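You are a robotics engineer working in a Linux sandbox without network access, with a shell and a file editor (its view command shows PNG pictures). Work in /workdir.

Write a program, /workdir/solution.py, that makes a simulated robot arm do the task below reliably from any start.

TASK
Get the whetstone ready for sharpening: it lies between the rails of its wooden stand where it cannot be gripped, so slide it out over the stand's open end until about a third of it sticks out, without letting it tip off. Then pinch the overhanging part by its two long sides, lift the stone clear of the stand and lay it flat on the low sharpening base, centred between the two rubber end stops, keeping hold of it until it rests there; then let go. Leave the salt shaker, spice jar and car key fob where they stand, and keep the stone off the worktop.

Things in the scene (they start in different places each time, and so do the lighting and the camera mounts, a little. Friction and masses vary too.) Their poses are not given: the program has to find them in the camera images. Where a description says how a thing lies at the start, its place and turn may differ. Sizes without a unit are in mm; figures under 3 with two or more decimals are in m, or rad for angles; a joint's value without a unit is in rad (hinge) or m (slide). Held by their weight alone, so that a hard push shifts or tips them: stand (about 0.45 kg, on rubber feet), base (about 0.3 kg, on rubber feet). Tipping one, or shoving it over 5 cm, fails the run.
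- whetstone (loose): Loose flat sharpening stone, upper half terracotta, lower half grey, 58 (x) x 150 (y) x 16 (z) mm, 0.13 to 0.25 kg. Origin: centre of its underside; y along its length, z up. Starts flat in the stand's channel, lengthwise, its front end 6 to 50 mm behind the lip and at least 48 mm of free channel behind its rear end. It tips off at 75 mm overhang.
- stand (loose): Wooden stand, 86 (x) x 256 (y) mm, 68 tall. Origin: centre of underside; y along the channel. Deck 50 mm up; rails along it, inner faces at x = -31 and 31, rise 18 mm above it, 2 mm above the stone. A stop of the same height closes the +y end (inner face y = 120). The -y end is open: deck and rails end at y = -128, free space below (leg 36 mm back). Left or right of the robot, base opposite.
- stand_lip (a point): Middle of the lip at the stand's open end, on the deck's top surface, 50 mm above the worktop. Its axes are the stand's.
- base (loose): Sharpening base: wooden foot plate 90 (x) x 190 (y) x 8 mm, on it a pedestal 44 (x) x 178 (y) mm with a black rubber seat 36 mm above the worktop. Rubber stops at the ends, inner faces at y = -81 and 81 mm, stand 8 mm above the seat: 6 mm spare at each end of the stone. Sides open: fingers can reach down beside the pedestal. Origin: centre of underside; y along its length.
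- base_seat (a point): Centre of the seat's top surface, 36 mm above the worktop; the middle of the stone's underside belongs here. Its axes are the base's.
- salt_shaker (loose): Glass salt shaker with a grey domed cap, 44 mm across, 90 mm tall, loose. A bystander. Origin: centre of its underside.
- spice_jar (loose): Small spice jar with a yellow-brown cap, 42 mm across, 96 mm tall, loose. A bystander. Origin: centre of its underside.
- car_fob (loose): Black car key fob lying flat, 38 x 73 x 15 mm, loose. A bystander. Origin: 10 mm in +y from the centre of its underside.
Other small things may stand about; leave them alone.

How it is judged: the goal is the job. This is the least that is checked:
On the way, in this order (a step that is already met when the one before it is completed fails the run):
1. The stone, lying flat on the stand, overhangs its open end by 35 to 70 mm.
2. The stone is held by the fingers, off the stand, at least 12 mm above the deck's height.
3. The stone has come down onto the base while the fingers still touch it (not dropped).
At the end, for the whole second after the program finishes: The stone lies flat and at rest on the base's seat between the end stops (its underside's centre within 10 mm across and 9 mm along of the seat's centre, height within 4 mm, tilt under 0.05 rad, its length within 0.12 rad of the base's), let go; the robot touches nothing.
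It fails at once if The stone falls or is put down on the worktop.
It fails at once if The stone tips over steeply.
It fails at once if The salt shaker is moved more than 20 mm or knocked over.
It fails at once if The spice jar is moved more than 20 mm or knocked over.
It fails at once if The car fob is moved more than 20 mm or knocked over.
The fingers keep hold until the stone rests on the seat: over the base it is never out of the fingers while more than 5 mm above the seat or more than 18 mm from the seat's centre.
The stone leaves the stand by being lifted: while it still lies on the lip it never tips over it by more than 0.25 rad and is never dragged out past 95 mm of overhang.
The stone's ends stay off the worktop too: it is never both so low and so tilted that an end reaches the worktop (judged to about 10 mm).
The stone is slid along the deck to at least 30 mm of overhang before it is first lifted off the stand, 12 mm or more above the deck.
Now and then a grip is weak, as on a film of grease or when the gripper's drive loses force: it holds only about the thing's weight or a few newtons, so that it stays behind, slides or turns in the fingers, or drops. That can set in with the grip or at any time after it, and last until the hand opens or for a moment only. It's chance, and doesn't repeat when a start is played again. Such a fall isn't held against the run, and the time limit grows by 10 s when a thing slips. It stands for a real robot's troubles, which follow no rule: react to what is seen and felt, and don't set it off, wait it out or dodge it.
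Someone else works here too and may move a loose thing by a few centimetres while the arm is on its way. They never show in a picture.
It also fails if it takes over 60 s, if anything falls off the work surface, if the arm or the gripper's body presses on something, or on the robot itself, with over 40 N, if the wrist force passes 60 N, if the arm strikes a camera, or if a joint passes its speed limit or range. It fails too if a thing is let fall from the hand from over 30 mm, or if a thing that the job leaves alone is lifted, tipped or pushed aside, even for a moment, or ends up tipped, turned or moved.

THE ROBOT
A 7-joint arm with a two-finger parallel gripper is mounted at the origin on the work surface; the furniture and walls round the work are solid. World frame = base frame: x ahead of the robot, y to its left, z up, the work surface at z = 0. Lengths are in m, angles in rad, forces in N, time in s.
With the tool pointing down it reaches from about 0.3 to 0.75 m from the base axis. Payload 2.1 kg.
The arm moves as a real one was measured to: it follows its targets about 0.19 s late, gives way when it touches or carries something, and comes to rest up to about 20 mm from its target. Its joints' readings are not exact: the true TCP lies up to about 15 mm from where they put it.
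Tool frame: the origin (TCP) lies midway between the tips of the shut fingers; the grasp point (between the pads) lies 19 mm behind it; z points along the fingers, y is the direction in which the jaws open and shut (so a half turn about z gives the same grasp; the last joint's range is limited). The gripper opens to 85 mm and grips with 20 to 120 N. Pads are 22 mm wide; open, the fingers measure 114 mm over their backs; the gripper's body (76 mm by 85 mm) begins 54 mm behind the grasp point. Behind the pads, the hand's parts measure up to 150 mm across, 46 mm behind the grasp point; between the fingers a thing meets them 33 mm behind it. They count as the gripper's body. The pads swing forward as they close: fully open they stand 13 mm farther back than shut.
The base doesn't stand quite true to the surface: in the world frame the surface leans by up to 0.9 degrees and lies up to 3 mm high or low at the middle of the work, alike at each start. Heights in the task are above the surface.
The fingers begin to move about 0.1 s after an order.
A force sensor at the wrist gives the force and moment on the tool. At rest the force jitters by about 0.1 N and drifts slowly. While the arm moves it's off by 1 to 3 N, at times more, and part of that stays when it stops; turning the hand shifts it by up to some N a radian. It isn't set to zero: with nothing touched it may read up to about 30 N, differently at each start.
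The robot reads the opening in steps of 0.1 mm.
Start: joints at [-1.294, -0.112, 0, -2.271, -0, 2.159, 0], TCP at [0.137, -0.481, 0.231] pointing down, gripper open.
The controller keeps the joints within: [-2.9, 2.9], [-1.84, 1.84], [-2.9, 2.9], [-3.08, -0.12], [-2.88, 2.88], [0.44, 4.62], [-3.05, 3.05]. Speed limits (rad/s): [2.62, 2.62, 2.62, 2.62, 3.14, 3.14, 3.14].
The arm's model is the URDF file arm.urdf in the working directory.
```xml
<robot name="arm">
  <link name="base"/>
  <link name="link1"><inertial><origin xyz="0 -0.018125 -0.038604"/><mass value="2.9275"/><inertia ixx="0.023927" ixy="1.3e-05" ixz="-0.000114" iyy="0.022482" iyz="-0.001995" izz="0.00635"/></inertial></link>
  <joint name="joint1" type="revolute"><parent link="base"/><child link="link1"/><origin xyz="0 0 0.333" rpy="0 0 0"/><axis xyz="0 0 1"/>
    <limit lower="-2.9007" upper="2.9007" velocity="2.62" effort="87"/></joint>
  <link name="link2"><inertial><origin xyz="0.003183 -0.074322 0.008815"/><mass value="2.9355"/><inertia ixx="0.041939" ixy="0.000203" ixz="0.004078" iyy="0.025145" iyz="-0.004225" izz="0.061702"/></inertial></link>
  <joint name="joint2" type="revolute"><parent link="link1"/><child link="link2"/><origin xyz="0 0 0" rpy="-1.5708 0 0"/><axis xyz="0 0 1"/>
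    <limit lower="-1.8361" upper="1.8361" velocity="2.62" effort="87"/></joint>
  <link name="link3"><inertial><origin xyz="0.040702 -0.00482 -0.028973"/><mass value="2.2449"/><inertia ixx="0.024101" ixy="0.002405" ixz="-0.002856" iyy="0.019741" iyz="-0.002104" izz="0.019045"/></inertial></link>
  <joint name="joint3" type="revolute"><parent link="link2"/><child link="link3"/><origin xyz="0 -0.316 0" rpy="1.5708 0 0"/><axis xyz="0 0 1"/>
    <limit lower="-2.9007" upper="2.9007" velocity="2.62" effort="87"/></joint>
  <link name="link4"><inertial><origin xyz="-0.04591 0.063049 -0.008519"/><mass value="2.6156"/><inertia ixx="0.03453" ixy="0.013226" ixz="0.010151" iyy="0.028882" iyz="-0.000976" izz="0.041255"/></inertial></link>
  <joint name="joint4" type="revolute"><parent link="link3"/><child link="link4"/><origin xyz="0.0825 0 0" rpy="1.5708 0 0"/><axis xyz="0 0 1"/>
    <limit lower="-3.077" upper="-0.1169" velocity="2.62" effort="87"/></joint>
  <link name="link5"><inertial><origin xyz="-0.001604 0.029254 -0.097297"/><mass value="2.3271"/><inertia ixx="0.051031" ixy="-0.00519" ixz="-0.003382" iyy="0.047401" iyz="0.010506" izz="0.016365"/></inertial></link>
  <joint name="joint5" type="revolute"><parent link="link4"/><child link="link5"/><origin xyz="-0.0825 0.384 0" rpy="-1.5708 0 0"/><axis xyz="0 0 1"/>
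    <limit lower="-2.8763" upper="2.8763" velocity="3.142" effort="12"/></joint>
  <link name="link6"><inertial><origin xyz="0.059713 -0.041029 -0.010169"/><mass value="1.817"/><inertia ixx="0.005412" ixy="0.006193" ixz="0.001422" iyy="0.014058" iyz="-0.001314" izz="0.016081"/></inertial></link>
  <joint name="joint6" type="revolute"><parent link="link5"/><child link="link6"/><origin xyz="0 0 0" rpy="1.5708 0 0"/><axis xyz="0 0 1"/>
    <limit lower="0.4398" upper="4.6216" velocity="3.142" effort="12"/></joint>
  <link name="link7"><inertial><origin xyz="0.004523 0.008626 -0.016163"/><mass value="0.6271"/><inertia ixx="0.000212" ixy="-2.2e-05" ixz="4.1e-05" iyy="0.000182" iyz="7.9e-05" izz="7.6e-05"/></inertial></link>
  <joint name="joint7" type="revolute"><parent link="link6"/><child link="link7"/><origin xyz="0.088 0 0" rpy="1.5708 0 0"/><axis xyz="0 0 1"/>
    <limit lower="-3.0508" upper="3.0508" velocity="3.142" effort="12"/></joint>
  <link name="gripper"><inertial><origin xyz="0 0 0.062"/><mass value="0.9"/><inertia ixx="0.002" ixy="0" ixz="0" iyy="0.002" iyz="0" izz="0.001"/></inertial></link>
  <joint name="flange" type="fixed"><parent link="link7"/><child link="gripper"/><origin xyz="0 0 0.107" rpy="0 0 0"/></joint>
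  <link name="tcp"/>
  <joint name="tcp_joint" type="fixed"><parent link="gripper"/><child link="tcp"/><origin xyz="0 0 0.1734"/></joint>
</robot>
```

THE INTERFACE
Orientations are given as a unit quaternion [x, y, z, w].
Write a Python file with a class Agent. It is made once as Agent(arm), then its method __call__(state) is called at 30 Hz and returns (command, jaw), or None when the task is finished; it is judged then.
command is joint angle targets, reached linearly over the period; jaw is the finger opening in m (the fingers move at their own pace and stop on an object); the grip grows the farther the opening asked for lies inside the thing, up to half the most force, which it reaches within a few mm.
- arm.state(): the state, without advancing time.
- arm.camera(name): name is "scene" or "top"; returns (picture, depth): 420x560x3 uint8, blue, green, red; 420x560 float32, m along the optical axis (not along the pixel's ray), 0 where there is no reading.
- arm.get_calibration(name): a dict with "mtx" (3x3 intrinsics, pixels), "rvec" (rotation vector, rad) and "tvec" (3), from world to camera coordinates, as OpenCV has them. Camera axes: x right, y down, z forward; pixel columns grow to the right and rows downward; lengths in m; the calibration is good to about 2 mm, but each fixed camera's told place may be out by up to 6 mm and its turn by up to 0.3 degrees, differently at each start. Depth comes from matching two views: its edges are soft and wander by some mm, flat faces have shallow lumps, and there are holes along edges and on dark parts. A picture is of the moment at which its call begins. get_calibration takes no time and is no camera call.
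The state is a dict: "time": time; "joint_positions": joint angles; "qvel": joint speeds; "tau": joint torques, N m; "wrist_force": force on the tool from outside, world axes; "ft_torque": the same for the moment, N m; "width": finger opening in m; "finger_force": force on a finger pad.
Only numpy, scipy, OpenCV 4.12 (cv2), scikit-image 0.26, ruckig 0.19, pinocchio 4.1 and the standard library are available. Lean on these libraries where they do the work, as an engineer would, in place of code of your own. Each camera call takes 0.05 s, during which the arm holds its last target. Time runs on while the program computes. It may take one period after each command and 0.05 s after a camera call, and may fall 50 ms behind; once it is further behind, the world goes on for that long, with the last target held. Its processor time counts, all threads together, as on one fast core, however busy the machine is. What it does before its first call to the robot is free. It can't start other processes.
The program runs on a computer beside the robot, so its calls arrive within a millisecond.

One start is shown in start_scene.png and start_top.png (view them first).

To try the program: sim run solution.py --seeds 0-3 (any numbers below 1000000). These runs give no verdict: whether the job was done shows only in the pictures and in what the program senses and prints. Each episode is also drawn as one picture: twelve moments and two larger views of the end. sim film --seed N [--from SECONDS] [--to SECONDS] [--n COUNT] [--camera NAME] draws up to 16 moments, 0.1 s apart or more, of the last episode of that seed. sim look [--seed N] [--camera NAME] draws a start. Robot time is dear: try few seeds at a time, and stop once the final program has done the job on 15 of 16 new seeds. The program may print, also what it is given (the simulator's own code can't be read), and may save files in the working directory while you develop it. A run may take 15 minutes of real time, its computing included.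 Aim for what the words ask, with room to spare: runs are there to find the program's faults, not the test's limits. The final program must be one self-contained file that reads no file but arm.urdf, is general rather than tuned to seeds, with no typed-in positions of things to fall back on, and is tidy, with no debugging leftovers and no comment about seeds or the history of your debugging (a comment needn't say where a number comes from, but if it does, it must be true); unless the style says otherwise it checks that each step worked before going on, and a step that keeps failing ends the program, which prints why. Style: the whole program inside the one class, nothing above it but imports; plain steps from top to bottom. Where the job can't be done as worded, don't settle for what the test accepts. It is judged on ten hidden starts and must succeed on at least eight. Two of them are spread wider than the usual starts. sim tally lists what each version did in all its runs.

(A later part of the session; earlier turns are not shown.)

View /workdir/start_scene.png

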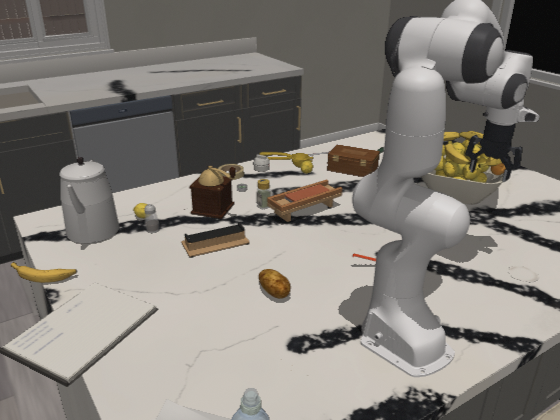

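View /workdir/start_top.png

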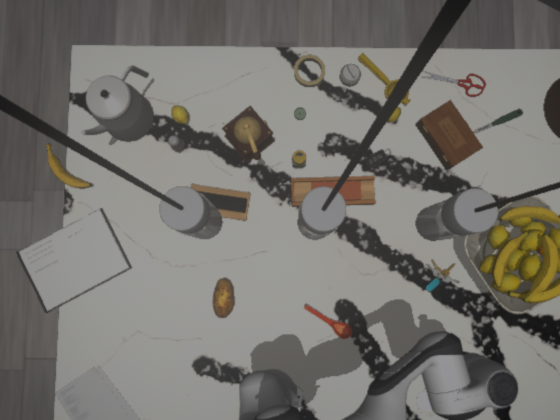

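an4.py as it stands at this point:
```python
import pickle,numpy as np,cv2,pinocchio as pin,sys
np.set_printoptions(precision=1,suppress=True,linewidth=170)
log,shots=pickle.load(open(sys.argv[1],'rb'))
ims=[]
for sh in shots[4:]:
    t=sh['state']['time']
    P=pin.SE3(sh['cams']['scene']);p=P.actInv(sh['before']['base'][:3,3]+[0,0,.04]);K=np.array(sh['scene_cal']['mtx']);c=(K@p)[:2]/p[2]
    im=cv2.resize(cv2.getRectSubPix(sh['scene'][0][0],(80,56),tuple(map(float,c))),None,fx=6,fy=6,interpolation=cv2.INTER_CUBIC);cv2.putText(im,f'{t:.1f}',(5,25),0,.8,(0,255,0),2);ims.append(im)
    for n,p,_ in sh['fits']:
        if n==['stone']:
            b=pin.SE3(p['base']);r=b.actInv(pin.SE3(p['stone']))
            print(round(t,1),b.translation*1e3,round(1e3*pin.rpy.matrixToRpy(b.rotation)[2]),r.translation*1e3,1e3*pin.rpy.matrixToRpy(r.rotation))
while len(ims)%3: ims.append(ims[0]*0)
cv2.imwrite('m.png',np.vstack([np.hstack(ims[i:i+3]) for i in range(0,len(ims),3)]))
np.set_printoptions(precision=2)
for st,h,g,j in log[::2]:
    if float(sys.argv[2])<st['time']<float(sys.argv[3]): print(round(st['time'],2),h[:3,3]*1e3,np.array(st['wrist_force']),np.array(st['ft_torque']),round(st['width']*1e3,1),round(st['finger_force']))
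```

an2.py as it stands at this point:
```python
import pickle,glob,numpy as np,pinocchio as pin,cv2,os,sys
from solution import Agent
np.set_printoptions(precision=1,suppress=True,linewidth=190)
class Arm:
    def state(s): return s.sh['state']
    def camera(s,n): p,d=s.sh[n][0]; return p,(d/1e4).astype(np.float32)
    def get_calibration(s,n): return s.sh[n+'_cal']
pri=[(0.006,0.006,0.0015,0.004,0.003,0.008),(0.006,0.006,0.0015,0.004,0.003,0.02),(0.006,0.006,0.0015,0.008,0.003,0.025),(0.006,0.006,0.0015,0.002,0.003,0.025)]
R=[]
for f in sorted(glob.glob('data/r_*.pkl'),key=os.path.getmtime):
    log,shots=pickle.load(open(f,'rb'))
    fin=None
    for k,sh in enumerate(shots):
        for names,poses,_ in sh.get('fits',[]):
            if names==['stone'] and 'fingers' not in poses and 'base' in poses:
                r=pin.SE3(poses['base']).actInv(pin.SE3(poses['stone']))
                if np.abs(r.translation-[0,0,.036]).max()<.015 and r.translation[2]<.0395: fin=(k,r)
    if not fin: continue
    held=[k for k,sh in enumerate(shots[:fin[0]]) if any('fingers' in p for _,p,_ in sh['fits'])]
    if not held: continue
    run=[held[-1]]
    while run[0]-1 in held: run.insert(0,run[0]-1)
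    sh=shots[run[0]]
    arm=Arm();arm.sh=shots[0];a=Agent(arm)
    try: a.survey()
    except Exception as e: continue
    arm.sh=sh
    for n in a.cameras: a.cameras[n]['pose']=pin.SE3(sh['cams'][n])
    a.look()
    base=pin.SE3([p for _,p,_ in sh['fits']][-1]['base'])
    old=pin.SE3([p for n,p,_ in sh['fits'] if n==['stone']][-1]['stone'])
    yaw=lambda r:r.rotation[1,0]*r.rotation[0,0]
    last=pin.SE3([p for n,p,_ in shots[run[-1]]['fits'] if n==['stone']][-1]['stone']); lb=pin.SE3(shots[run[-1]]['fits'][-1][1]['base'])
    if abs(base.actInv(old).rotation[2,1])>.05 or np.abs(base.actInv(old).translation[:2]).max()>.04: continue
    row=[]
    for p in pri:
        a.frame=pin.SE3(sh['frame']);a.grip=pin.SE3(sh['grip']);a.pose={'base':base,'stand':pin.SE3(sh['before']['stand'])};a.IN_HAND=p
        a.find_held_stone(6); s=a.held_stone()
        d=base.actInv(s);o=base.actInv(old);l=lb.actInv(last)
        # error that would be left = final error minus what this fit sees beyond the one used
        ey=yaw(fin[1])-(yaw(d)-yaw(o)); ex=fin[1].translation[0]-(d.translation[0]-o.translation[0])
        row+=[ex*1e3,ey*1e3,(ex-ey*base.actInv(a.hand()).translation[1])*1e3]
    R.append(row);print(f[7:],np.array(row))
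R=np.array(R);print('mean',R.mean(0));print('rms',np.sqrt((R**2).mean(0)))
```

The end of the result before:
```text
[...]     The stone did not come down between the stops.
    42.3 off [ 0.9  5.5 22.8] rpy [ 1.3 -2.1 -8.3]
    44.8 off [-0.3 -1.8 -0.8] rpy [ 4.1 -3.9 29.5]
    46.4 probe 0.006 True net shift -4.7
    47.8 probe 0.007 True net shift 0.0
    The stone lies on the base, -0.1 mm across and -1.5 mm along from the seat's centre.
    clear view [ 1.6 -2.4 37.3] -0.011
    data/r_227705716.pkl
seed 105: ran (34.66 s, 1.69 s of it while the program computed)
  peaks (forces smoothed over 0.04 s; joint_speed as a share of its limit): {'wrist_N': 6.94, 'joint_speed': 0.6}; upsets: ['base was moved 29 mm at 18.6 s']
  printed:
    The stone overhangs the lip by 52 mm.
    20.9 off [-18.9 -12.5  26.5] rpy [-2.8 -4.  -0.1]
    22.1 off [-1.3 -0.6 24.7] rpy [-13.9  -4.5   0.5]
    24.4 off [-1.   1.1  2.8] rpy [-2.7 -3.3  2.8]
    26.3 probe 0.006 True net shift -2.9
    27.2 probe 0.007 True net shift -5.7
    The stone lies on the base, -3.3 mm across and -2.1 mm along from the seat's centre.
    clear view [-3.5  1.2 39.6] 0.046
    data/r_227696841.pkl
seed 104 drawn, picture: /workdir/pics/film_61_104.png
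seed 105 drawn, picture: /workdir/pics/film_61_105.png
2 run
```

```bash
cd /workdir && python3 an4.py data/r_227640022.pkl 21.8 26.2; cp m.png m1.png; python3 an4.py data/r_227705716.pkl 29.3 30.1; python3 an4.py data/r_227705716.pkl 36.4 37.2 | tail -12
```

View /workdir/m1.png

View /workdir/m.png

```text
21.0 [ 515.  -164.7   -3.8] 45 [ 0.   6.1 58.6] [-12.1  -1.7  27.7]
22.6 [ 514.  -160.7   -1.4] 45 [ 2.9 -1.5 47.3] [-6.8 -2.7 13.9]
31.2 [ 513.7 -161.4   -1.5] 42 [ 11.8 -17.6  38.3] [-2.4  1.  97.8]
33.9 [ 513.  -160.8   -1.3] 42 [  6.9 -18.8  42.5] [-56.4  11.   38.1]
33.9 [ 513.  -160.8   -1.3] 42 [  6.2 -18.4  42.9] [-57.6  12.3  36.9]
42.3 [ 513.2 -160.7   -0.7] 46 [-6.7  2.2 61. ] [ 14.1   0.4 -24.8]
44.7 [ 513.4 -160.3   -0.1] 46 [-1.9 -1.1 37. ] [-2.3 -3.1 -6.7]
49.8 [ 511.2 -159.9   -0.5] 46 [ 3.4 -3.1 36.6] [-0.3  0.1 -9.3]
52.9 [ 510.9 -159.5   -0.3] 51 [ 3.6 -3.1 37.1] [-1.6  1.9  9. ]
21.87 [ 514.99 -209.49   35.94] [ 5.86 -4.27 -1.84] [-0.03 -0.09  0.02] 57.7 63
21.93 [ 514.77 -209.38   35.13] [ 6.1  -4.25 -2.03] [-0.02 -0.08  0.03] 57.7 63
22.0 [ 514.52 -209.15   34.08] [ 5.85 -3.81 -2.02] [-0.   -0.07  0.04] 57.7 63
22.07 [ 514.47 -208.96   33.16] [ 6.13 -4.01 -2.48] [-0.01 -0.08  0.04] 57.7 63
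22.13 [ 514.61 -208.86   32.36] [ 5.86 -3.87 -1.95] [-0.02 -0.08  0.03] 57.7 63
22.2 [ 514.75 -208.82   31.56] [ 6.   -4.43 -2.3 ] [-0.01 -0.06  0.01] 57.7 63
22.27 [ 514.77 -208.77   30.66] [ 5.97 -4.53 -1.82] [-0.02 -0.09  0.02] 57.7 63
22.33 [ 514.92 -208.87   30.23] [ 4.33 -3.25  2.7 ] [ 0.34  0.62 -0.04] 57.7 66
22.4 [ 515.11 -208.87   30.38] [ 3.87 -3.63  0.81] [0.14 0.61 0.01] 57.7 64
22.82 [ 517.7  -210.53   29.84] [ 4.5  -2.58  0.46] [ 0.41  0.4  -0.03] 57.7 65
22.88 [ 517.63 -210.58   29.93] [ 5.24 -3.13  0.2 ] [ 0.34  0.19 -0.02] 57.7 65
22.95 [ 517.65 -210.3    30.27] [ 6.66 -4.76 -1.46] [-0.11 -0.12  0.03] 57.7 64
23.02 [ 517.72 -210.43   30.79] [ 5.89 -4.24 -2.38] [ 0.01 -0.08  0.03] 57.7 64
23.08 [ 517.81 -210.75   31.47] [ 5.75 -4.26 -2.08] [-0.03 -0.08  0.02] 57.7 64
23.15 [ 517.77 -211.     31.78] [ 5.7  -4.48 -2.21] [-0.04 -0.09  0.02] 57.7 64
23.22 [ 517.67 -211.07   31.76] [ 5.88 -4.56 -2.1 ] [-0.02 -0.07  0.03] 57.7 64
23.28 [ 517.66 -211.07   31.76] [ 6.01 -4.05 -2.29] [ 0.01 -0.09  0.02] 57.7 64
23.35 [ 517.67 -211.06   31.77] [ 6.06 -4.26 -2.31] [ 0.   -0.08  0.02] 57.7 64
23.42 [ 517.65 -211.08   31.77] [ 5.94 -4.5  -2.2 ] [-0.03 -0.07  0.02] 57.7 64
23.48 [ 517.64 -211.1    31.77] [ 6.04 -4.46 -2.08] [-0.04 -0.07  0.03] 57.7 64
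23.55 [ 517.58 -211.23   31.77] [ 5.92 -4.23 -2.02] [ 0.02 -0.1   0.03] 57.7 64
23.62 [ 517.35 -211.88   31.8 ] [ 5.59 -4.38 -2.54] [-0.   -0.08  0.02] 57.7 64
23.68 [ 517.19 -212.78   31.94] [ 5.71 -3.95 -2.53] [-0.02 -0.07  0.02] 57.7 64
23.75 [ 517.27 -213.72   32.22] [ 5.63 -4.19 -2.77] [-0.02 -0.07  0.01] 57.7 64
23.82 [ 517.49 -214.59   32.54] [ 5.78 -4.32 -2.12] [-0.03 -0.06  0.02] 57.7 64
23.88 [ 517.64 -215.41   32.72] [ 5.8  -4.09 -1.91] [-0.01 -0.07  0.03] 57.7 64
23.95 [ 517.68 -216.21   32.73] [ 6.   -4.45 -2.46] [-0.01 -0.07  0.02] 57.7 64
24.02 [ 517.67 -217.     32.62] [ 6.18 -4.58 -2.54] [-0.01 -0.08  0.03] 57.7 64
24.08 [ 517.69 -217.7    32.47] [ 5.55 -4.22 -2.45] [-0.   -0.07  0.01] 57.7 64
24.15 [ 517.73 -218.4    32.34] [ 5.77 -4.1  -2.39] [-0.01 -0.07  0.04] 57.7 64
24.22 [ 517.79 -219.18   32.28] [ 5.57 -4.1  -2.33] [-0.01 -0.07  0.02] 57.7 64
24.28 [ 517.83 -219.99   32.26] [ 5.93 -4.2  -2.37] [-0.03 -0.06  0.02] 57.7 64
24.35 [ 517.83 -220.82   32.26] [ 5.87 -4.22 -2.48] [-0.01 -0.09  0.01] 57.7 64
24.42 [ 517.86 -221.62   32.28] [ 6.12 -4.08 -2.3 ] [-0.01 -0.07  0.02] 57.7 64
24.48 [ 517.9  -222.4    32.27] [ 5.92 -4.54 -2.3 ] [-0.03 -0.07  0.01] 57.7 64
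24.55 [ 517.96 -223.17   32.24] [ 5.8  -4.28 -2.16] [-0.02 -0.06  0.02] 57.7 64
24.62 [ 518.   -223.94   32.22] [ 5.58 -4.62 -2.04] [-0.01 -0.07  0.02] 57.7 64
24.68 [ 518.03 -224.72   32.2 ] [ 6.   -4.5  -2.34] [-0.02 -0.09  0.02] 57.7 64
24.75 [ 518.03 -225.53   32.18] [ 6.21 -4.49 -2.43] [-0.01 -0.07  0.01] 57.7 64
24.82 [ 518.06 -226.34   32.16] [ 6.31 -4.36 -2.19] [-0.01 -0.08  0.03] 57.7 64
24.88 [ 518.13 -227.12   32.15] [ 5.78 -4.42 -2.56] [-0.02 -0.07  0.03] 57.7 64
24.95 [ 518.18 -227.89   32.13] [ 5.49 -4.42 -2.37] [-0.02 -0.06  0.03] 57.7 64
25.02 [ 518.2  -228.68   32.11] [ 5.73 -4.26 -2.28] [-0.02 -0.07  0.04] 57.7 64
25.08 [ 518.22 -229.52   32.13] [ 5.64 -4.03 -2.1 ] [-0.02 -0.07  0.02] 57.7 64
25.15 [ 518.25 -230.33   32.15] [ 5.53 -3.98 -2.51] [-0.01 -0.07  0.01] 57.7 64
25.22 [ 518.23 -230.82   32.1 ] [ 5.64 -3.   -2.28] [ 0.23 -0.08 -0.02] 57.7 64
25.28 [ 518.28 -230.81   32.08] [ 5.5  -2.76 -2.18] [ 0.23 -0.01 -0.02] 57.7 64
25.35 [ 518.34 -230.91   32.11] [ 5.42 -3.28 -2.15] [ 0.19  0.01 -0.02] 57.7 64
25.42 [ 518.41 -230.38   32.01] [ 5.32 -4.15 -2.38] [-0.05 -0.06  0.02] 57.7 64
25.48 [ 518.54 -228.95   31.74] [ 5.78 -4.5  -2.56] [-0.04 -0.08  0.02] 57.7 64
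25.55 [ 518.67 -226.92   31.45] [ 5.87 -4.68 -2.4 ] [-0.02 -0.07  0.03] 57.7 64
25.62 [ 518.66 -225.13   31.24] [ 5.74 -3.59 -2.5 ] [ 0.02 -0.08  0.03] 57.7 64
25.68 [ 518.56 -224.2    31.16] [ 5.92 -3.57 -2.78] [ 0.02 -0.07  0.02] 57.7 64
25.75 [ 518.44 -224.24   31.18] [ 5.95 -4.06 -2.44] [-0.01 -0.06  0.03] 57.7 64
25.82 [ 518.32 -224.59   31.25] [ 5.8  -4.26 -2.34] [-0.02 -0.08  0.03] 57.7 64
25.88 [ 518.27 -224.8    31.4 ] [ 5.87 -4.38 -2.33] [-0.04 -0.07  0.03] 57.7 64
25.95 [ 518.31 -224.78   31.58] [ 6.04 -4.11 -2.37] [-0.01 -0.07  0.04] 57.7 64
26.02 [ 518.35 -224.89   31.78] [ 5.7  -4.45 -2.54] [-0.   -0.06  0.02] 57.7 64
26.08 [ 518.66 -225.41   32.09] [ 5.42 -4.27 -2.44] [-0.02 -0.06  0.03] 57.7 64
26.15 [ 519.3  -225.82   32.39] [ 5.69 -4.34 -2.27] [-0.03 -0.07  0.01] 57.7 64
28.2 [ 570.2 -194.7   -0.4] -37 [ 5.9  8.3 60.5] [  3.2  -3.7 -10.3]
30.2 [ 571.3 -195.6    0.5] -34 [ 0.2 -3.2 42.8] [ 1.8 -4.   0.4]
35.2 [ 570.4 -195.8    0.9] -35 [-1.7  5.  59.2] [-0.2 -2.3 -7.6]
37.3 [ 570.8 -195.9    0.9] -33 [-0.5 -2.1 42.4] [ 4.  -2.9 -6.6]
42.3 [ 570.3 -194.4    0.4] -34 [ 1.7  5.5 59. ] [ 1.3 -2.1 -7.1]
44.8 [ 571.  -194.4    0.6] -33 [-1.6 -2.3 35. ] [ 4.  -3.9 -1.8]
50.4 [ 569.8 -196.1    1. ] -62 [-0.1 -1.5 35.6] [-0.9 -1.9 -4.9]
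53.4 [ 568.4 -193.5    0.4] -39 [ 1.6 -2.4 37.3] [ -1.3   0.2 -10.9]
29.36 [ 569.82 -243.64   36.68] [ 0.85 -4.51  2.56] [-0.03  0.02  0.02] 57.1 64
29.43 [ 569.79 -243.78   35.78] [ 1.06 -4.56  3.2 ] [-0.04  0.01  0.05] 57.1 64
29.49 [ 569.71 -243.81   34.85] [ 1.2  -4.15  3.08] [-0.02  0.02  0.05] 57.1 64
29.56 [ 569.64 -243.74   33.88] [ 0.85 -4.47  2.88] [-0.03  0.01  0.05] 57.1 64
29.62 [ 569.71 -243.67   32.94] [ 1.18 -4.45  3.09] [-0.04  0.03  0.03] 57.1 64
29.69 [ 569.9  -243.64   32.01] [ 1.18 -4.46  2.78] [-0.03  0.02  0.04] 57.1 64
29.76 [ 570.04 -243.62   31.05] [ 1.14 -4.78  2.84] [-0.04  0.02  0.04] 57.1 64
29.82 [ 570.06 -243.65   30.05] [ 1.11 -4.94  2.97] [-0.05  0.    0.05] 57.1 64
29.89 [ 570.1  -243.61   29.23] [-0.49 -3.96  6.78] [0.03 0.4  0.03] 57.1 64
29.96 [ 570.17 -243.63   29.26] [-1.28 -3.86  6.64] [ 0.16  0.59 -0.  ] 57.1 64
30.02 [ 570.14 -247.     28.23] [-1.2  -3.95  6.93] [0.15 0.63 0.01] 57.1 64
50.4 [ 569.8 -196.1    1. ] -62 [-0.1 -1.5 35.6] [-0.9 -1.9 -4.9]
53.4 [ 568.4 -193.5    0.4] -39 [ 1.6 -2.4 37.3] [ -1.3   0.2 -10.9]
36.47 [ 568.75 -241.94   35.52] [ 1.31 -4.7   3.03] [-0.04  0.    0.04] 57.1 64
36.53 [ 568.81 -241.96   34.71] [ 1.41 -4.68  3.15] [-0.03 -0.    0.05] 57.1 64
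36.6 [ 568.81 -242.07   33.85] [ 1.12 -4.66  3.36] [-0.02 -0.01  0.04] 57.1 64
36.67 [ 568.73 -242.16   32.92] [ 0.93 -4.34  2.99] [-0.03  0.01  0.05] 57.1 64
36.73 [ 568.69 -242.22   31.94] [ 1.14 -4.28  2.62] [-0.04 -0.    0.04] 57.1 64
36.8 [ 568.8  -242.25   30.97] [ 1.08 -4.91  2.65] [-0.04  0.03  0.03] 57.1 64
36.87 [ 568.99 -242.26   30.02] [ 1.27 -4.65  3.04] [-0.04  0.    0.06] 57.1 64
36.93 [ 569.17 -242.27   29.2 ] [ 0.11 -3.96  5.78] [0.07 0.29 0.01] 57.1 64
37.0 [ 569.27 -242.22   29.08] [-0.46 -4.15  6.36] [0.02 0.46 0.01] 57.1 64
37.07 [ 569.05 -246.22   28.25] [-0.61 -4.6   5.78] [-0.09  0.42  0.01] 57.1 64
```

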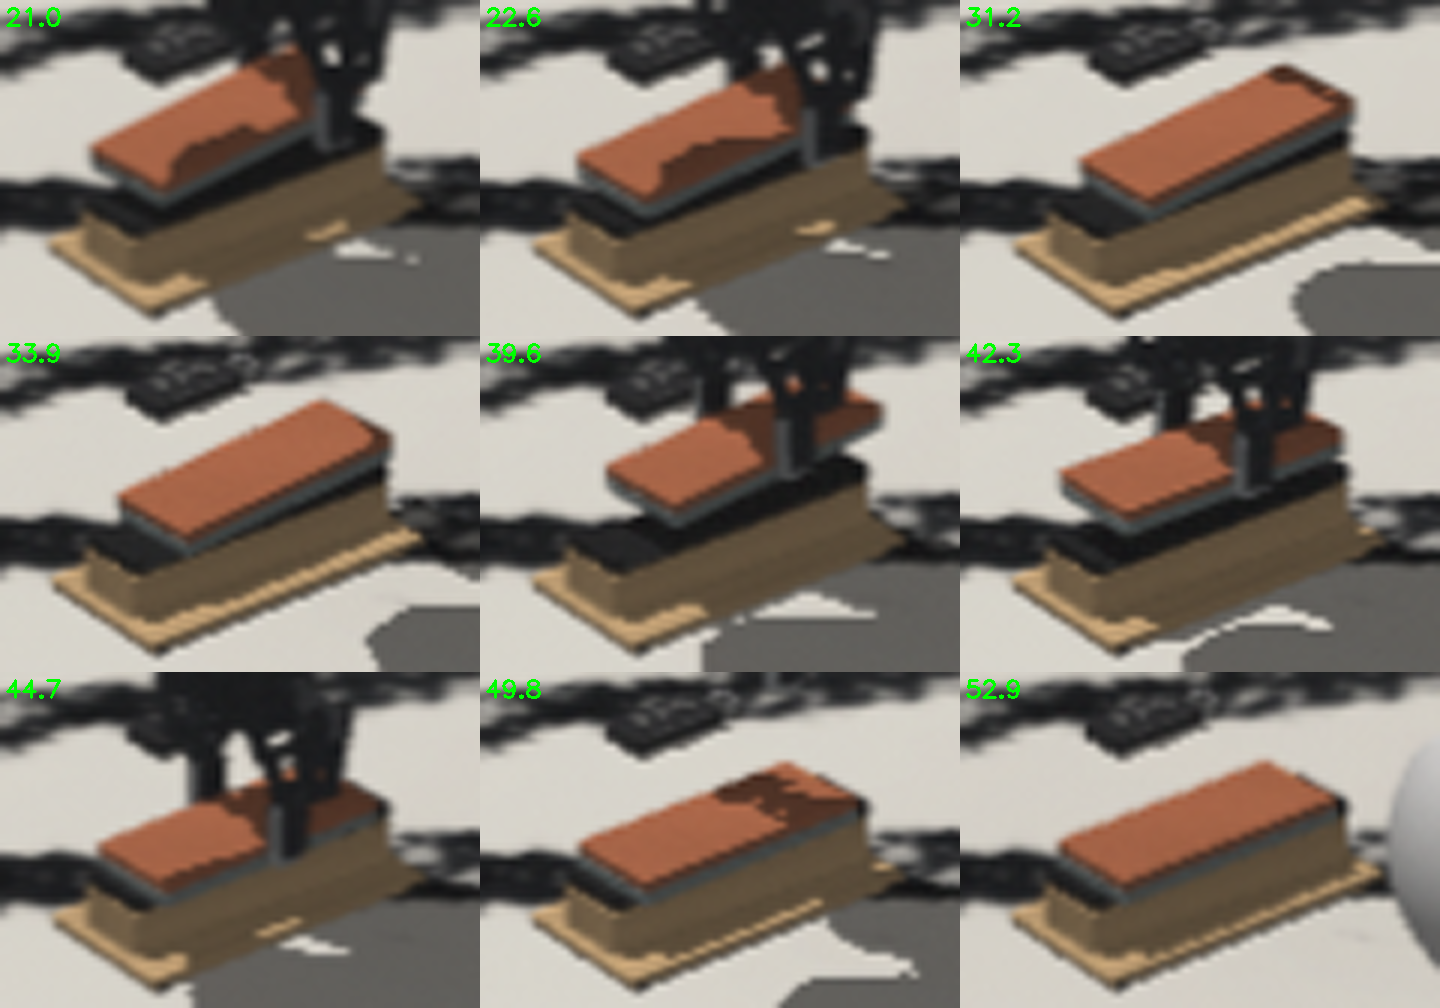

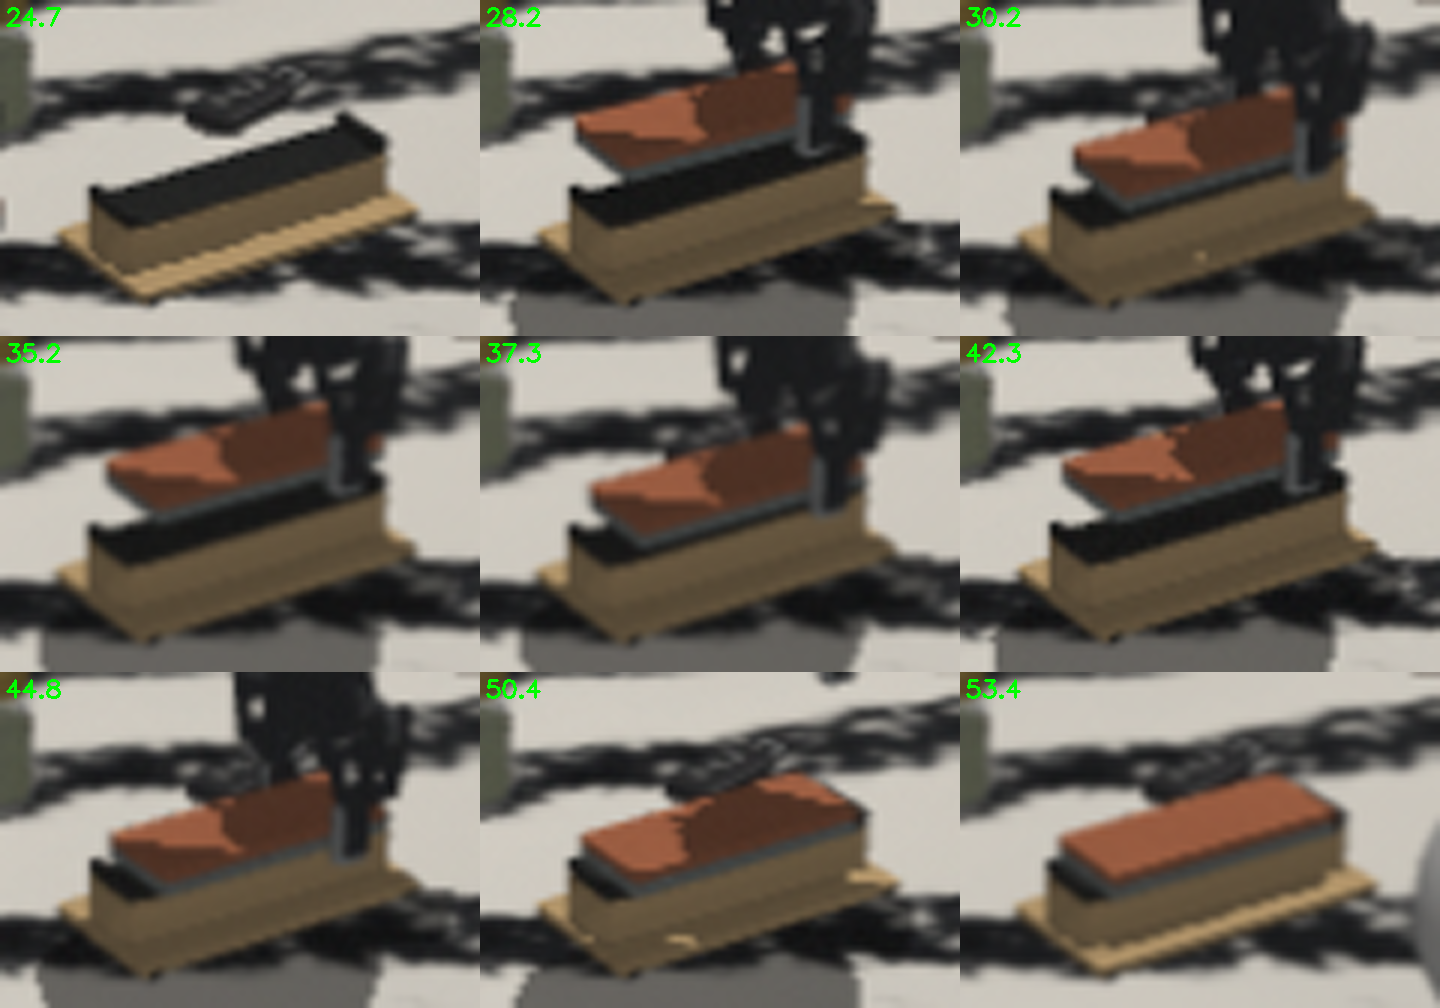

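```bash
cd /workdir && cat > an5.py <<'EOF'
exec(open('an2.py').read().split('pri=')[0])
model=pin.buildModelFromUrdf('arm.urdf');data=model.createData()
def fk(st):
    pin.framesForwardKinematics(model,data,np.array(st['joint_positions']));return data.oMf[model.getFrameId('tcp')].copy()
cases=[]
for f in sorted(glob.glob('data/r_*.pkl'),key=os.path.getmtime):
    if f<'data/r_2263': continue
    log,shots=pickle.load(open(f,'rb'))
    rel=[i for i in range(1,len(log)) if log[i][0]['width']>.0605 and .056<log[i-1][0]['width']<=.0605 and log[i][3]>log[i-1][3]]
    if not rel: continue
    st=log[rel[-1]-3][0];end=fk(st)
    ks=[k for k,sh in enumerate(shots) if sh['state']['time']<st['time'] and any('fingers' in p for _,p,_ in sh['fits'])]
    if not ks or st['time']-shots[ks[-1]]['state']['time']>8: continue
    run=[ks[-1]]
    while run[0]-1 in ks and shots[run[0]]['state']['time']-shots[run[0]-1]['state']['time']<6: run.insert(0,run[0]-1)
    fin=[pin.SE3(p['base']).actInv(pin.SE3(p['stone'])) for sh in shots if sh['state']['time']>st['time'] for n,p,_ in sh['fits'] if n==['stone']]
    if not fin: continue
    print(f[7:],'final',fin[-1].translation*1e3,'base',shots[run[-1]]['fits'][-1][1]['base'][:2,3]*1e3)
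    for k in run:
        sh=shots[k];b=pin.SE3(sh['fits'][-1][1]['base']);s=pin.SE3([p for n,p,_ in sh['fits'] if n==['stone']][-1]['stone'])
        truth=b.rotation.T@(fk(sh['state']).translation-end.translation)+[fin[-1].translation[0],0,.036]
        prior=b.actInv(pin.SE3(sh['frame']).actInv(fk(sh['state']))*pin.SE3(sh['grip'])).translation
        print('    ',round(sh['state']['time'],1),'true',truth*1e3,'prior err',(prior-truth)*1e3,'err',(b.actInv(s).translation-truth)*1e3)
        cases.append((f,k,truth))
pickle.dump(cases,open('cases.pkl','wb'))
EOF
python3 an5.py
```

```text
226333530.pkl final [ 0.3  6.6 38.9] base [ 534.5 -313.2]
     32.7 true [ 5.5 -8.9 49.5] prior err [-6.3 11.5  7.9] err [0.8 8.4 4.8]
     35.0 true [ 0.3 -0.  36. ] prior err [ 5.4 -3.1  3.3] err [4.  4.6 3.6]
226426738.pkl final [-1.3 -0.2 37.7] base [526.8 187.3]
     46.3 true [ 0.4  0.5 55.6] prior err [-0.1 -0.5  2.2] err [1.2 0.1 1.4]
     48.6 true [-1.3 -0.  36. ] prior err [1.1 0.  1.6] err [-0.4 -0.1  2.5]
226513268.pkl final [-0.2 -1.2 36.6] base [542.2 212.8]
     46.4 true [-2.   2.  56.5] prior err [ 1.8 -1.9  1.8] err [0.5 0.2 1.4]
     48.6 true [-0.2  0.  36. ] prior err [0.6 0.1 1.7] err [ 0.5 -1.   1.8]
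226682460.pkl final [-0.9 -0.4 38. ] base [461.  247.7]
     21.1 true [ 3.1  6.9 56.5] prior err [-2.5 -7.6  0.1] err [ -3.6 -14.3  -2.3]
     23.1 true [ 2.3  5.4 42.8] prior err [-2.  -5.3 -0.6] err [ -1.1 -14.2  -1.5]
     26.8 true [-0.  12.4 59.5] prior err [-0.3 -8.1 -2.4] err [ -0.2 -12.6  -1.9]
     29.4 true [ 0.7  8.9 36.1] prior err [-0.3 -3.6 -0.7] err [ -0.2 -15.3   1.7]
     33.2 true [-0.4 15.7 56.6] prior err [0.8 6.1 1.6] err [ 0.4  2.2 -0.6]
     34.5 true [-0.1 -4.2 59.1] prior err [ 0.2 11.1 -0.8] err [ 1.3  2.5 -1. ]
     37.0 true [-1.1 -4.8 36.1] prior err [ 1.6 11.3 -0.4] err [0.9 0.2 2.1]
226738583.pkl final [-0.7 -0.  38.4] base [ 537.  -314.4]
     20.6 true [ 6.6 -2.9 54.5] prior err [-5.1  3.7  1.7] err [ 2.2 -0.8 -0.8]
     22.9 true [-1. 10. 42.] prior err [  6.3 -10.7  -1.1] err [ 5.  -3.  -1.5]
     26.6 true [-0.5  3.5 59.3] prior err [-0.3 -8.1 -1. ] err [ 1.  -0.8 -1.1]
     29.2 true [-0.3  2.8 36. ] prior err [ 2.7 -9.6  1.1] err [ 1.5 -0.8  1.5]
227032790.pkl final [ 7.3  0.1 37.1] base [669.9 248.9]
     22.0 true [-0.2 -2.5 56.5] prior err [1.  1.8 0.3] err [-5.4  0.5  0.9]
     24.4 true [ 5.2 -0.3 36.1] prior err [-5.6  0.4  1.4] err [-5.5 -0.7  2.6]
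227034992.pkl final [ 4.9 -1.3 37.2] base [ 512.5 -160. ]
     25.8 true [ 7.6 -1.7 55.2] prior err [-5.9 -2.7 -0. ] err [-4.4 -1.7  0.7]
     28.0 true [ 5.5  1.2 36.1] prior err [-3.4 -2.1  0.7] err [-4.5 -1.7  0.5]
227040173.pkl final [ 1.8  0.5 38.4] base [388.3 170.7]
     28.4 true [-3.6 11.2 60.1] prior err [ 6.1  5.9 -2.1] err [-0.8  0.   0.4]
     31.0 true [ 1.5  0.7 36.2] prior err [-1.9  0.7  1.8] err [-1.7  0.9  3. ]
227268621.pkl final [ 1.   0.3 38.1] base [669.2 249. ]
     22.2 true [-1.5 -3.4 56.7] prior err [2.5 2.8 0.1] err [-4.1  0.6  0.4]
     24.6 true [ 2.5 -0.6 36.1] prior err [-2.4  0.3  0.5] err [-2.7 -0.1  1.9]
227470431.pkl final [-0.2 -0.2 37.9] base [ 511.6 -160.2]
     20.3 true [10.8 -2.7 56.1] prior err [-10.6  -0.8   5.6] err [-9.9  2.8  3.8]
     21.9 true [ 9.5 -3.1 43.6] prior err [-8.6  1.4  2.3] err [-6.8 -0.1  1. ]
     26.9 true [ 6.6  2.2 57.2] prior err [-6.3 -0.5 -0.6] err [-5.8 -0.4  1. ]
     29.2 true [ 5.5  2.9 36.1] prior err [-3.6 -0.2  1. ] err [-3.1  0.6  0.5]
227517247.pkl final [ 8.2 -1.7 37.4] base [668.6 248.8]
     22.6 true [-2.6 -3.8 49.8] prior err [4.  3.2 6.3] err [-7.4  0.3  2.5]
     24.9 true [ 7.2 -0.1 35.4] prior err [-6.6 -0.1  3.4] err [-3.4  3.1  4.1]
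227532851.pkl final [-0.  -3.5 36.6] base [ 513.8 -160.8]
     31.7 true [-7.9  3.4 52.4] prior err [ 8.5 -0.6  5.4] err [7.8 0.8 2.6]
     34.2 true [-8.9  0.3 52.8] prior err [8.  0.8 5.7] err [6.4 1.4 4.7]
     36.4 true [-6.5 -0.8 34.3] prior err [6.5 1.4 5.5] err [6.7 0.8 5.3]
227625021.pkl final [ 0.8 -2.6 38. ] base [667.7 249.1]
     22.7 true [-1.  -0.2 55.3] prior err [ 1.9 -0.3  3.3] err [-5.9  0.1  0.1]
     25.1 true [ 5.2 -0.1 38.5] prior err [-3.4 -0.6 -0.2] err [-2.9  2.3  0.4]
227640022.pkl final [ 3.6 -3.1 37.1] base [ 511.1 -159.2]
     42.3 true [-3.2  2.4 59.9] prior err [ 2.6 -2.5 -0.1] err [-3.6 -0.7  0.5]
     44.7 true [ 3.8  0.9 36.6] prior err [-1.2 -2.   0. ] err [-3.5 -3.2 -0.1]
227696841.pkl final [-3.5  1.2 39.6] base [ 500.5 -123.1]
     20.9 true [-18.  -16.5  61.1] prior err [-4.5 -1.4 -0.6] err [-0.8  4.   1.4]
     22.1 true [ 1.2 -4.5 58.5] prior err [-1.1  4.   1.7] err [-2.6  3.9  2.4]
     24.4 true [ 2.3 -3.2 35.9] prior err [-3.4  4.4  3.8] err [-3.6  4.5  3.2]
227705716.pkl final [ 1.6 -2.4 37.3] base [ 569.7 -194.8]
     28.2 true [ 4.9  1.9 59.4] prior err [-5.9 -0.9 -0. ] err [-0.2  7.2  0.2]
     30.2 true [ 1.  -7.2 43.8] prior err [ 0.5  7.9 -0.5] err [ 0.6  4.6 -1.6]
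     35.2 true [-0.8 -2.8 59.5] prior err [-0.5  4.1  0.5] err [-1.8  7.7  0.2]
     37.3 true [ 1.3 -6.  43.5] prior err [-1.3  5.7  0.2] err [-1.4  1.6 -0.7]
     42.3 true [ 1.4 -0.9 59.1] prior err [-2.2  2.4  0.2] err [-0.5  6.4 -0.3]
     44.8 true [ 1.3 -4.9 36. ] prior err [ 0.3  7.  -0.1] err [-1.5  3.1 -0.8]
```

```bash
cd /workdir && cat > an6.py <<'EOF'
exec(open('an2.py').read().split('pri=')[0])
model=pin.buildModelFromUrdf('arm.urdf');data=model.createData()
def fk(st):
    pin.framesForwardKinematics(model,data,np.array(st['joint_positions']));return data.oMf[model.getFrameId('tcp')].copy()
P=(0.006,0.006,0.0015,0.007,0.003,0.012)
var=[(0,P),(.015,P),(.03,P),(0,(0.006,0.006,0.0015,0.02,0.003,0.012)),(0,(0.006,0.006,0.0005,0.02,0.003,0.02)),(0,(0.003,0.003,0.0015,0.02,0.003,0.02))]
R=[];seen=set()
for f in sorted(glob.glob('data/r_*.pkl'),key=os.path.getmtime):
    log,shots=pickle.load(open(f,'rb'))
    rel=[i for i in range(1,len(log)) if log[i][0]['width']>.0605 and .056<log[i-1][0]['width']<=.0605 and log[i][3]>log[i-1][3] and log[i][0]['time']>22]
    if not rel: continue
    st=log[rel[0]-3][0];end=fk(st)
    ks=[k for k,sh in enumerate(shots) if sh['state']['time']<st['time'] and any('fingers' in p for _,p,_ in sh['fits'])]
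    if not ks or st['time']-shots[ks[-1]]['state']['time']>8: continue
    run=[ks[-1]]
    while run[0]-1 in ks and shots[run[0]]['state']['time']-shots[run[0]-1]['state']['time']<6: run.insert(0,run[0]-1)
    fin=[pin.SE3(p['base']).actInv(pin.SE3(p['stone'])) for sh in shots if 0<sh['state']['time']-st['time']<6.5 for n,p,_ in sh['fits'] if n==['stone']]
    if not fin or abs(fin[-1].translation[2]-.036)>.004 or abs(fin[-1].translation[1])>.008: continue
    sh=shots[run[0]];base=pin.SE3(sh['fits'][-1][1]['base']);key=tuple((base.translation[:2]/.01).round())
    if key in seen or abs(pin.SE3(sh['grip']).inverse().translation[1])<.03: continue
    arm=Arm();arm.sh=shots[0];a=Agent(arm);a.survey();arm.sh=sh
    for n in a.cameras: a.cameras[n]['pose']=pin.SE3(sh['cams'][n])
    a.look();row=[]
    d=base.rotation.T@(fk(sh['state']).translation-end.translation)
    for sag,p in var:
        a.frame=pin.SE3(sh['frame']);g=pin.SE3(sh['grip']);a.pose={'base':base,'stand':pin.SE3(sh['before']['stand'])};a.IN_HAND=p
        pad=np.array([0,0,-.021]);pinched=g.actInv(pad);turn=g.rotation@pin.rpy.rpyToMatrix(sag*np.sign(pinched[1]),0,0);a.grip=pin.SE3(turn,pad-turn@pinched)
        a.find_held_stone(6); s=base.actInv(a.held_stone());at=np.array([0,pinched[1],0]); sg=np.sign(s.rotation[0,0]*fin[-1].rotation[0,0])
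        e=s.act(at)-(fin[-1].act(at*sg)+d)
        row+=[e[0]*1e3,e[1]*1e3]
    seen.add(key);R.append(row);print(f[7:16],np.array(row),round(e[2]*1e3,1))
R=np.array(R);print('mean     ',R.mean(0));print('rms      ',np.sqrt((R**2).mean(0)))
EOF
python3 an6.py
```

```text
Traceback (most recent call last):
  File "/workdir/an6.py", line 21, in <module>
    arm=Arm();arm.sh=shots[0];a=Agent(arm);a.survey();arm.sh=sh
                                           ~~~~~~~~^^
  File "/workdir/solution.py", line 602, in survey
    self.look()
    ~~~~~~~~~^^
  File "/workdir/solution.py", line 799, in look
    self.cameras[name] = self.level_camera(name, picture, depth)
                         ~~~~~~~~~~~~~~~~~^^^^^^^^^^^^^^^^^^^^^^
  File "/workdir/solution.py", line 816, in level_camera
    white = np.percentile(picture[near], 70, axis=0).astype(np.float32)
            ~~~~~~~~~~~~~^^^^^^^^^^^^^^^^^^^^^^^^^^^
IndexError: index -1 is out of bounds for axis 0 with size 0
```

```bash
cd /workdir && sed -i 's/^    arm=Arm();arm.sh=shots\[0\];a=Agent(arm);a.survey();arm.sh=sh/    arm=Arm();arm.sh=shots[0];a=Agent(arm)\n    if shots[0]["scene"][0][1].dtype!=np.uint16:\n        for z in (shots[0],sh):\n            for n in ("scene","top"): z[n]=[(z[n][0][0],z[n][0][1].astype(np.float32)*1e4)]\n    a.survey();arm.sh=sh/' an6.py && python3 an6.py
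```

```text
224768536 [ 9.9  2.5 10.7  1.8 10.5  0.7 10.2  1.2 10.2  1.5  8.3  3.1] 0.0
224771081 [-4.5  1.9 -4.   1.  -3.8  0.5 -4.5  1.1 -2.6  0.3 -6.   1.4] 4.8
224772849 [2.7 9.2 3.6 7.5 4.5 5.5 3.2 8.3 2.3 8.9 2.2 9.8] 3.9
224773692 [ 1.4 -0.4  1.5 -0.5  1.4 -0.7  1.5 -0.4  1.3 -0.6  1.3 -0.4] -3.1
224966184 [-12.9   7.1 -13.4   6.3 -13.3   5.2 -12.8   7.6  -9.1   5.2 -11.5   8.4] -6.5
225007647 [ 1.  -2.   0.7 -1.9  0.8 -4.1  0.8 -2.3  1.  -2.8  0.9 -1.9] -3.8
225052436 [-4.2  3.7 -4.   2.9 -3.3  1.9 -4.3  3.4 -1.5  3.1 -3.2  4.2] -1.5
225462220 [-1.3  1.6 -1.7  1.3 -2.2  0.9 -2.2  0.9 -1.4  1.1 -1.5  1.1] -0.2
225524941 [ 4.5 15.3  4.2 13.9  4.2 13.3  3.3  9.4 -0.1  6.4  3.1  8.5] -8.7
225957068 [-6.7  4.2 -6.6  3.6 -6.5  2.7 -6.6  4.1 -4.   3.6 -5.6  5. ] 9.7
226099741 [-1.2  0.  -0.9 -0.8 -0.6 -1.5 -1.2 -0.1  0.9 -0.6 -2.  -0.1] 1.4
226333530 [ 2.1  1.7  0.5  0.8 -0.2  0.6  2.1  1.7 -2.   1.4 -0.6  1.6] 3.1
226682460 [ -1.4 -12.1  -1.8 -12.3  -2.  -12.7  -2.4 -12.6  -4.8 -12.6  -1.2 -12.4] -2.7
226738583 [ 1.9 -0.7  1.4 -1.   1.2 -1.4  2.8 -0.6 -1.1 -1.   0.8 -1.1] -2.3
227032790 [-6.2  0.5 -6.2  0.1 -6.8 -0.  -5.8  0.6 -4.1  0.6 -3.5  0.7] -1.9
227034992 [-6.7 -0.2 -6.4 -1.5 -4.7 -2.8 -6.6  0.4 -6.1 -0.  -6.7  0.2] -1.2
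227040173 [-2.  -0.5 -1.9 -0.9 -2.  -1.1 -2.  -0.5 -0.1 -0.3 -1.5 -0.5] -1.6
227532851 [-7.8  8.6 -6.4  7.3 -6.   6.3 -6.5  5.7 -6.4  6.7 -5.4  5.8] 1.3
227696841 [-3.3  2.6 -2.9  1.  -2.3 -0.1 -3.2  1.9 -0.7  1.  -3.4  1.2] -1.3
227705716 [-0.3  9.6  0.1  7.7 -1.8  6.9 -0.3 10.  -1.3 10.3 -1.9  5.7] -0.8
mean      [-1.7  2.6 -1.7  1.8 -1.7  1.  -1.7  2.  -1.5  1.6 -1.9  2. ]
rms       [5.2 6.1 5.2 5.4 5.1 5.1 5.2 5.3 4.2 5.  4.5 5.1]
```

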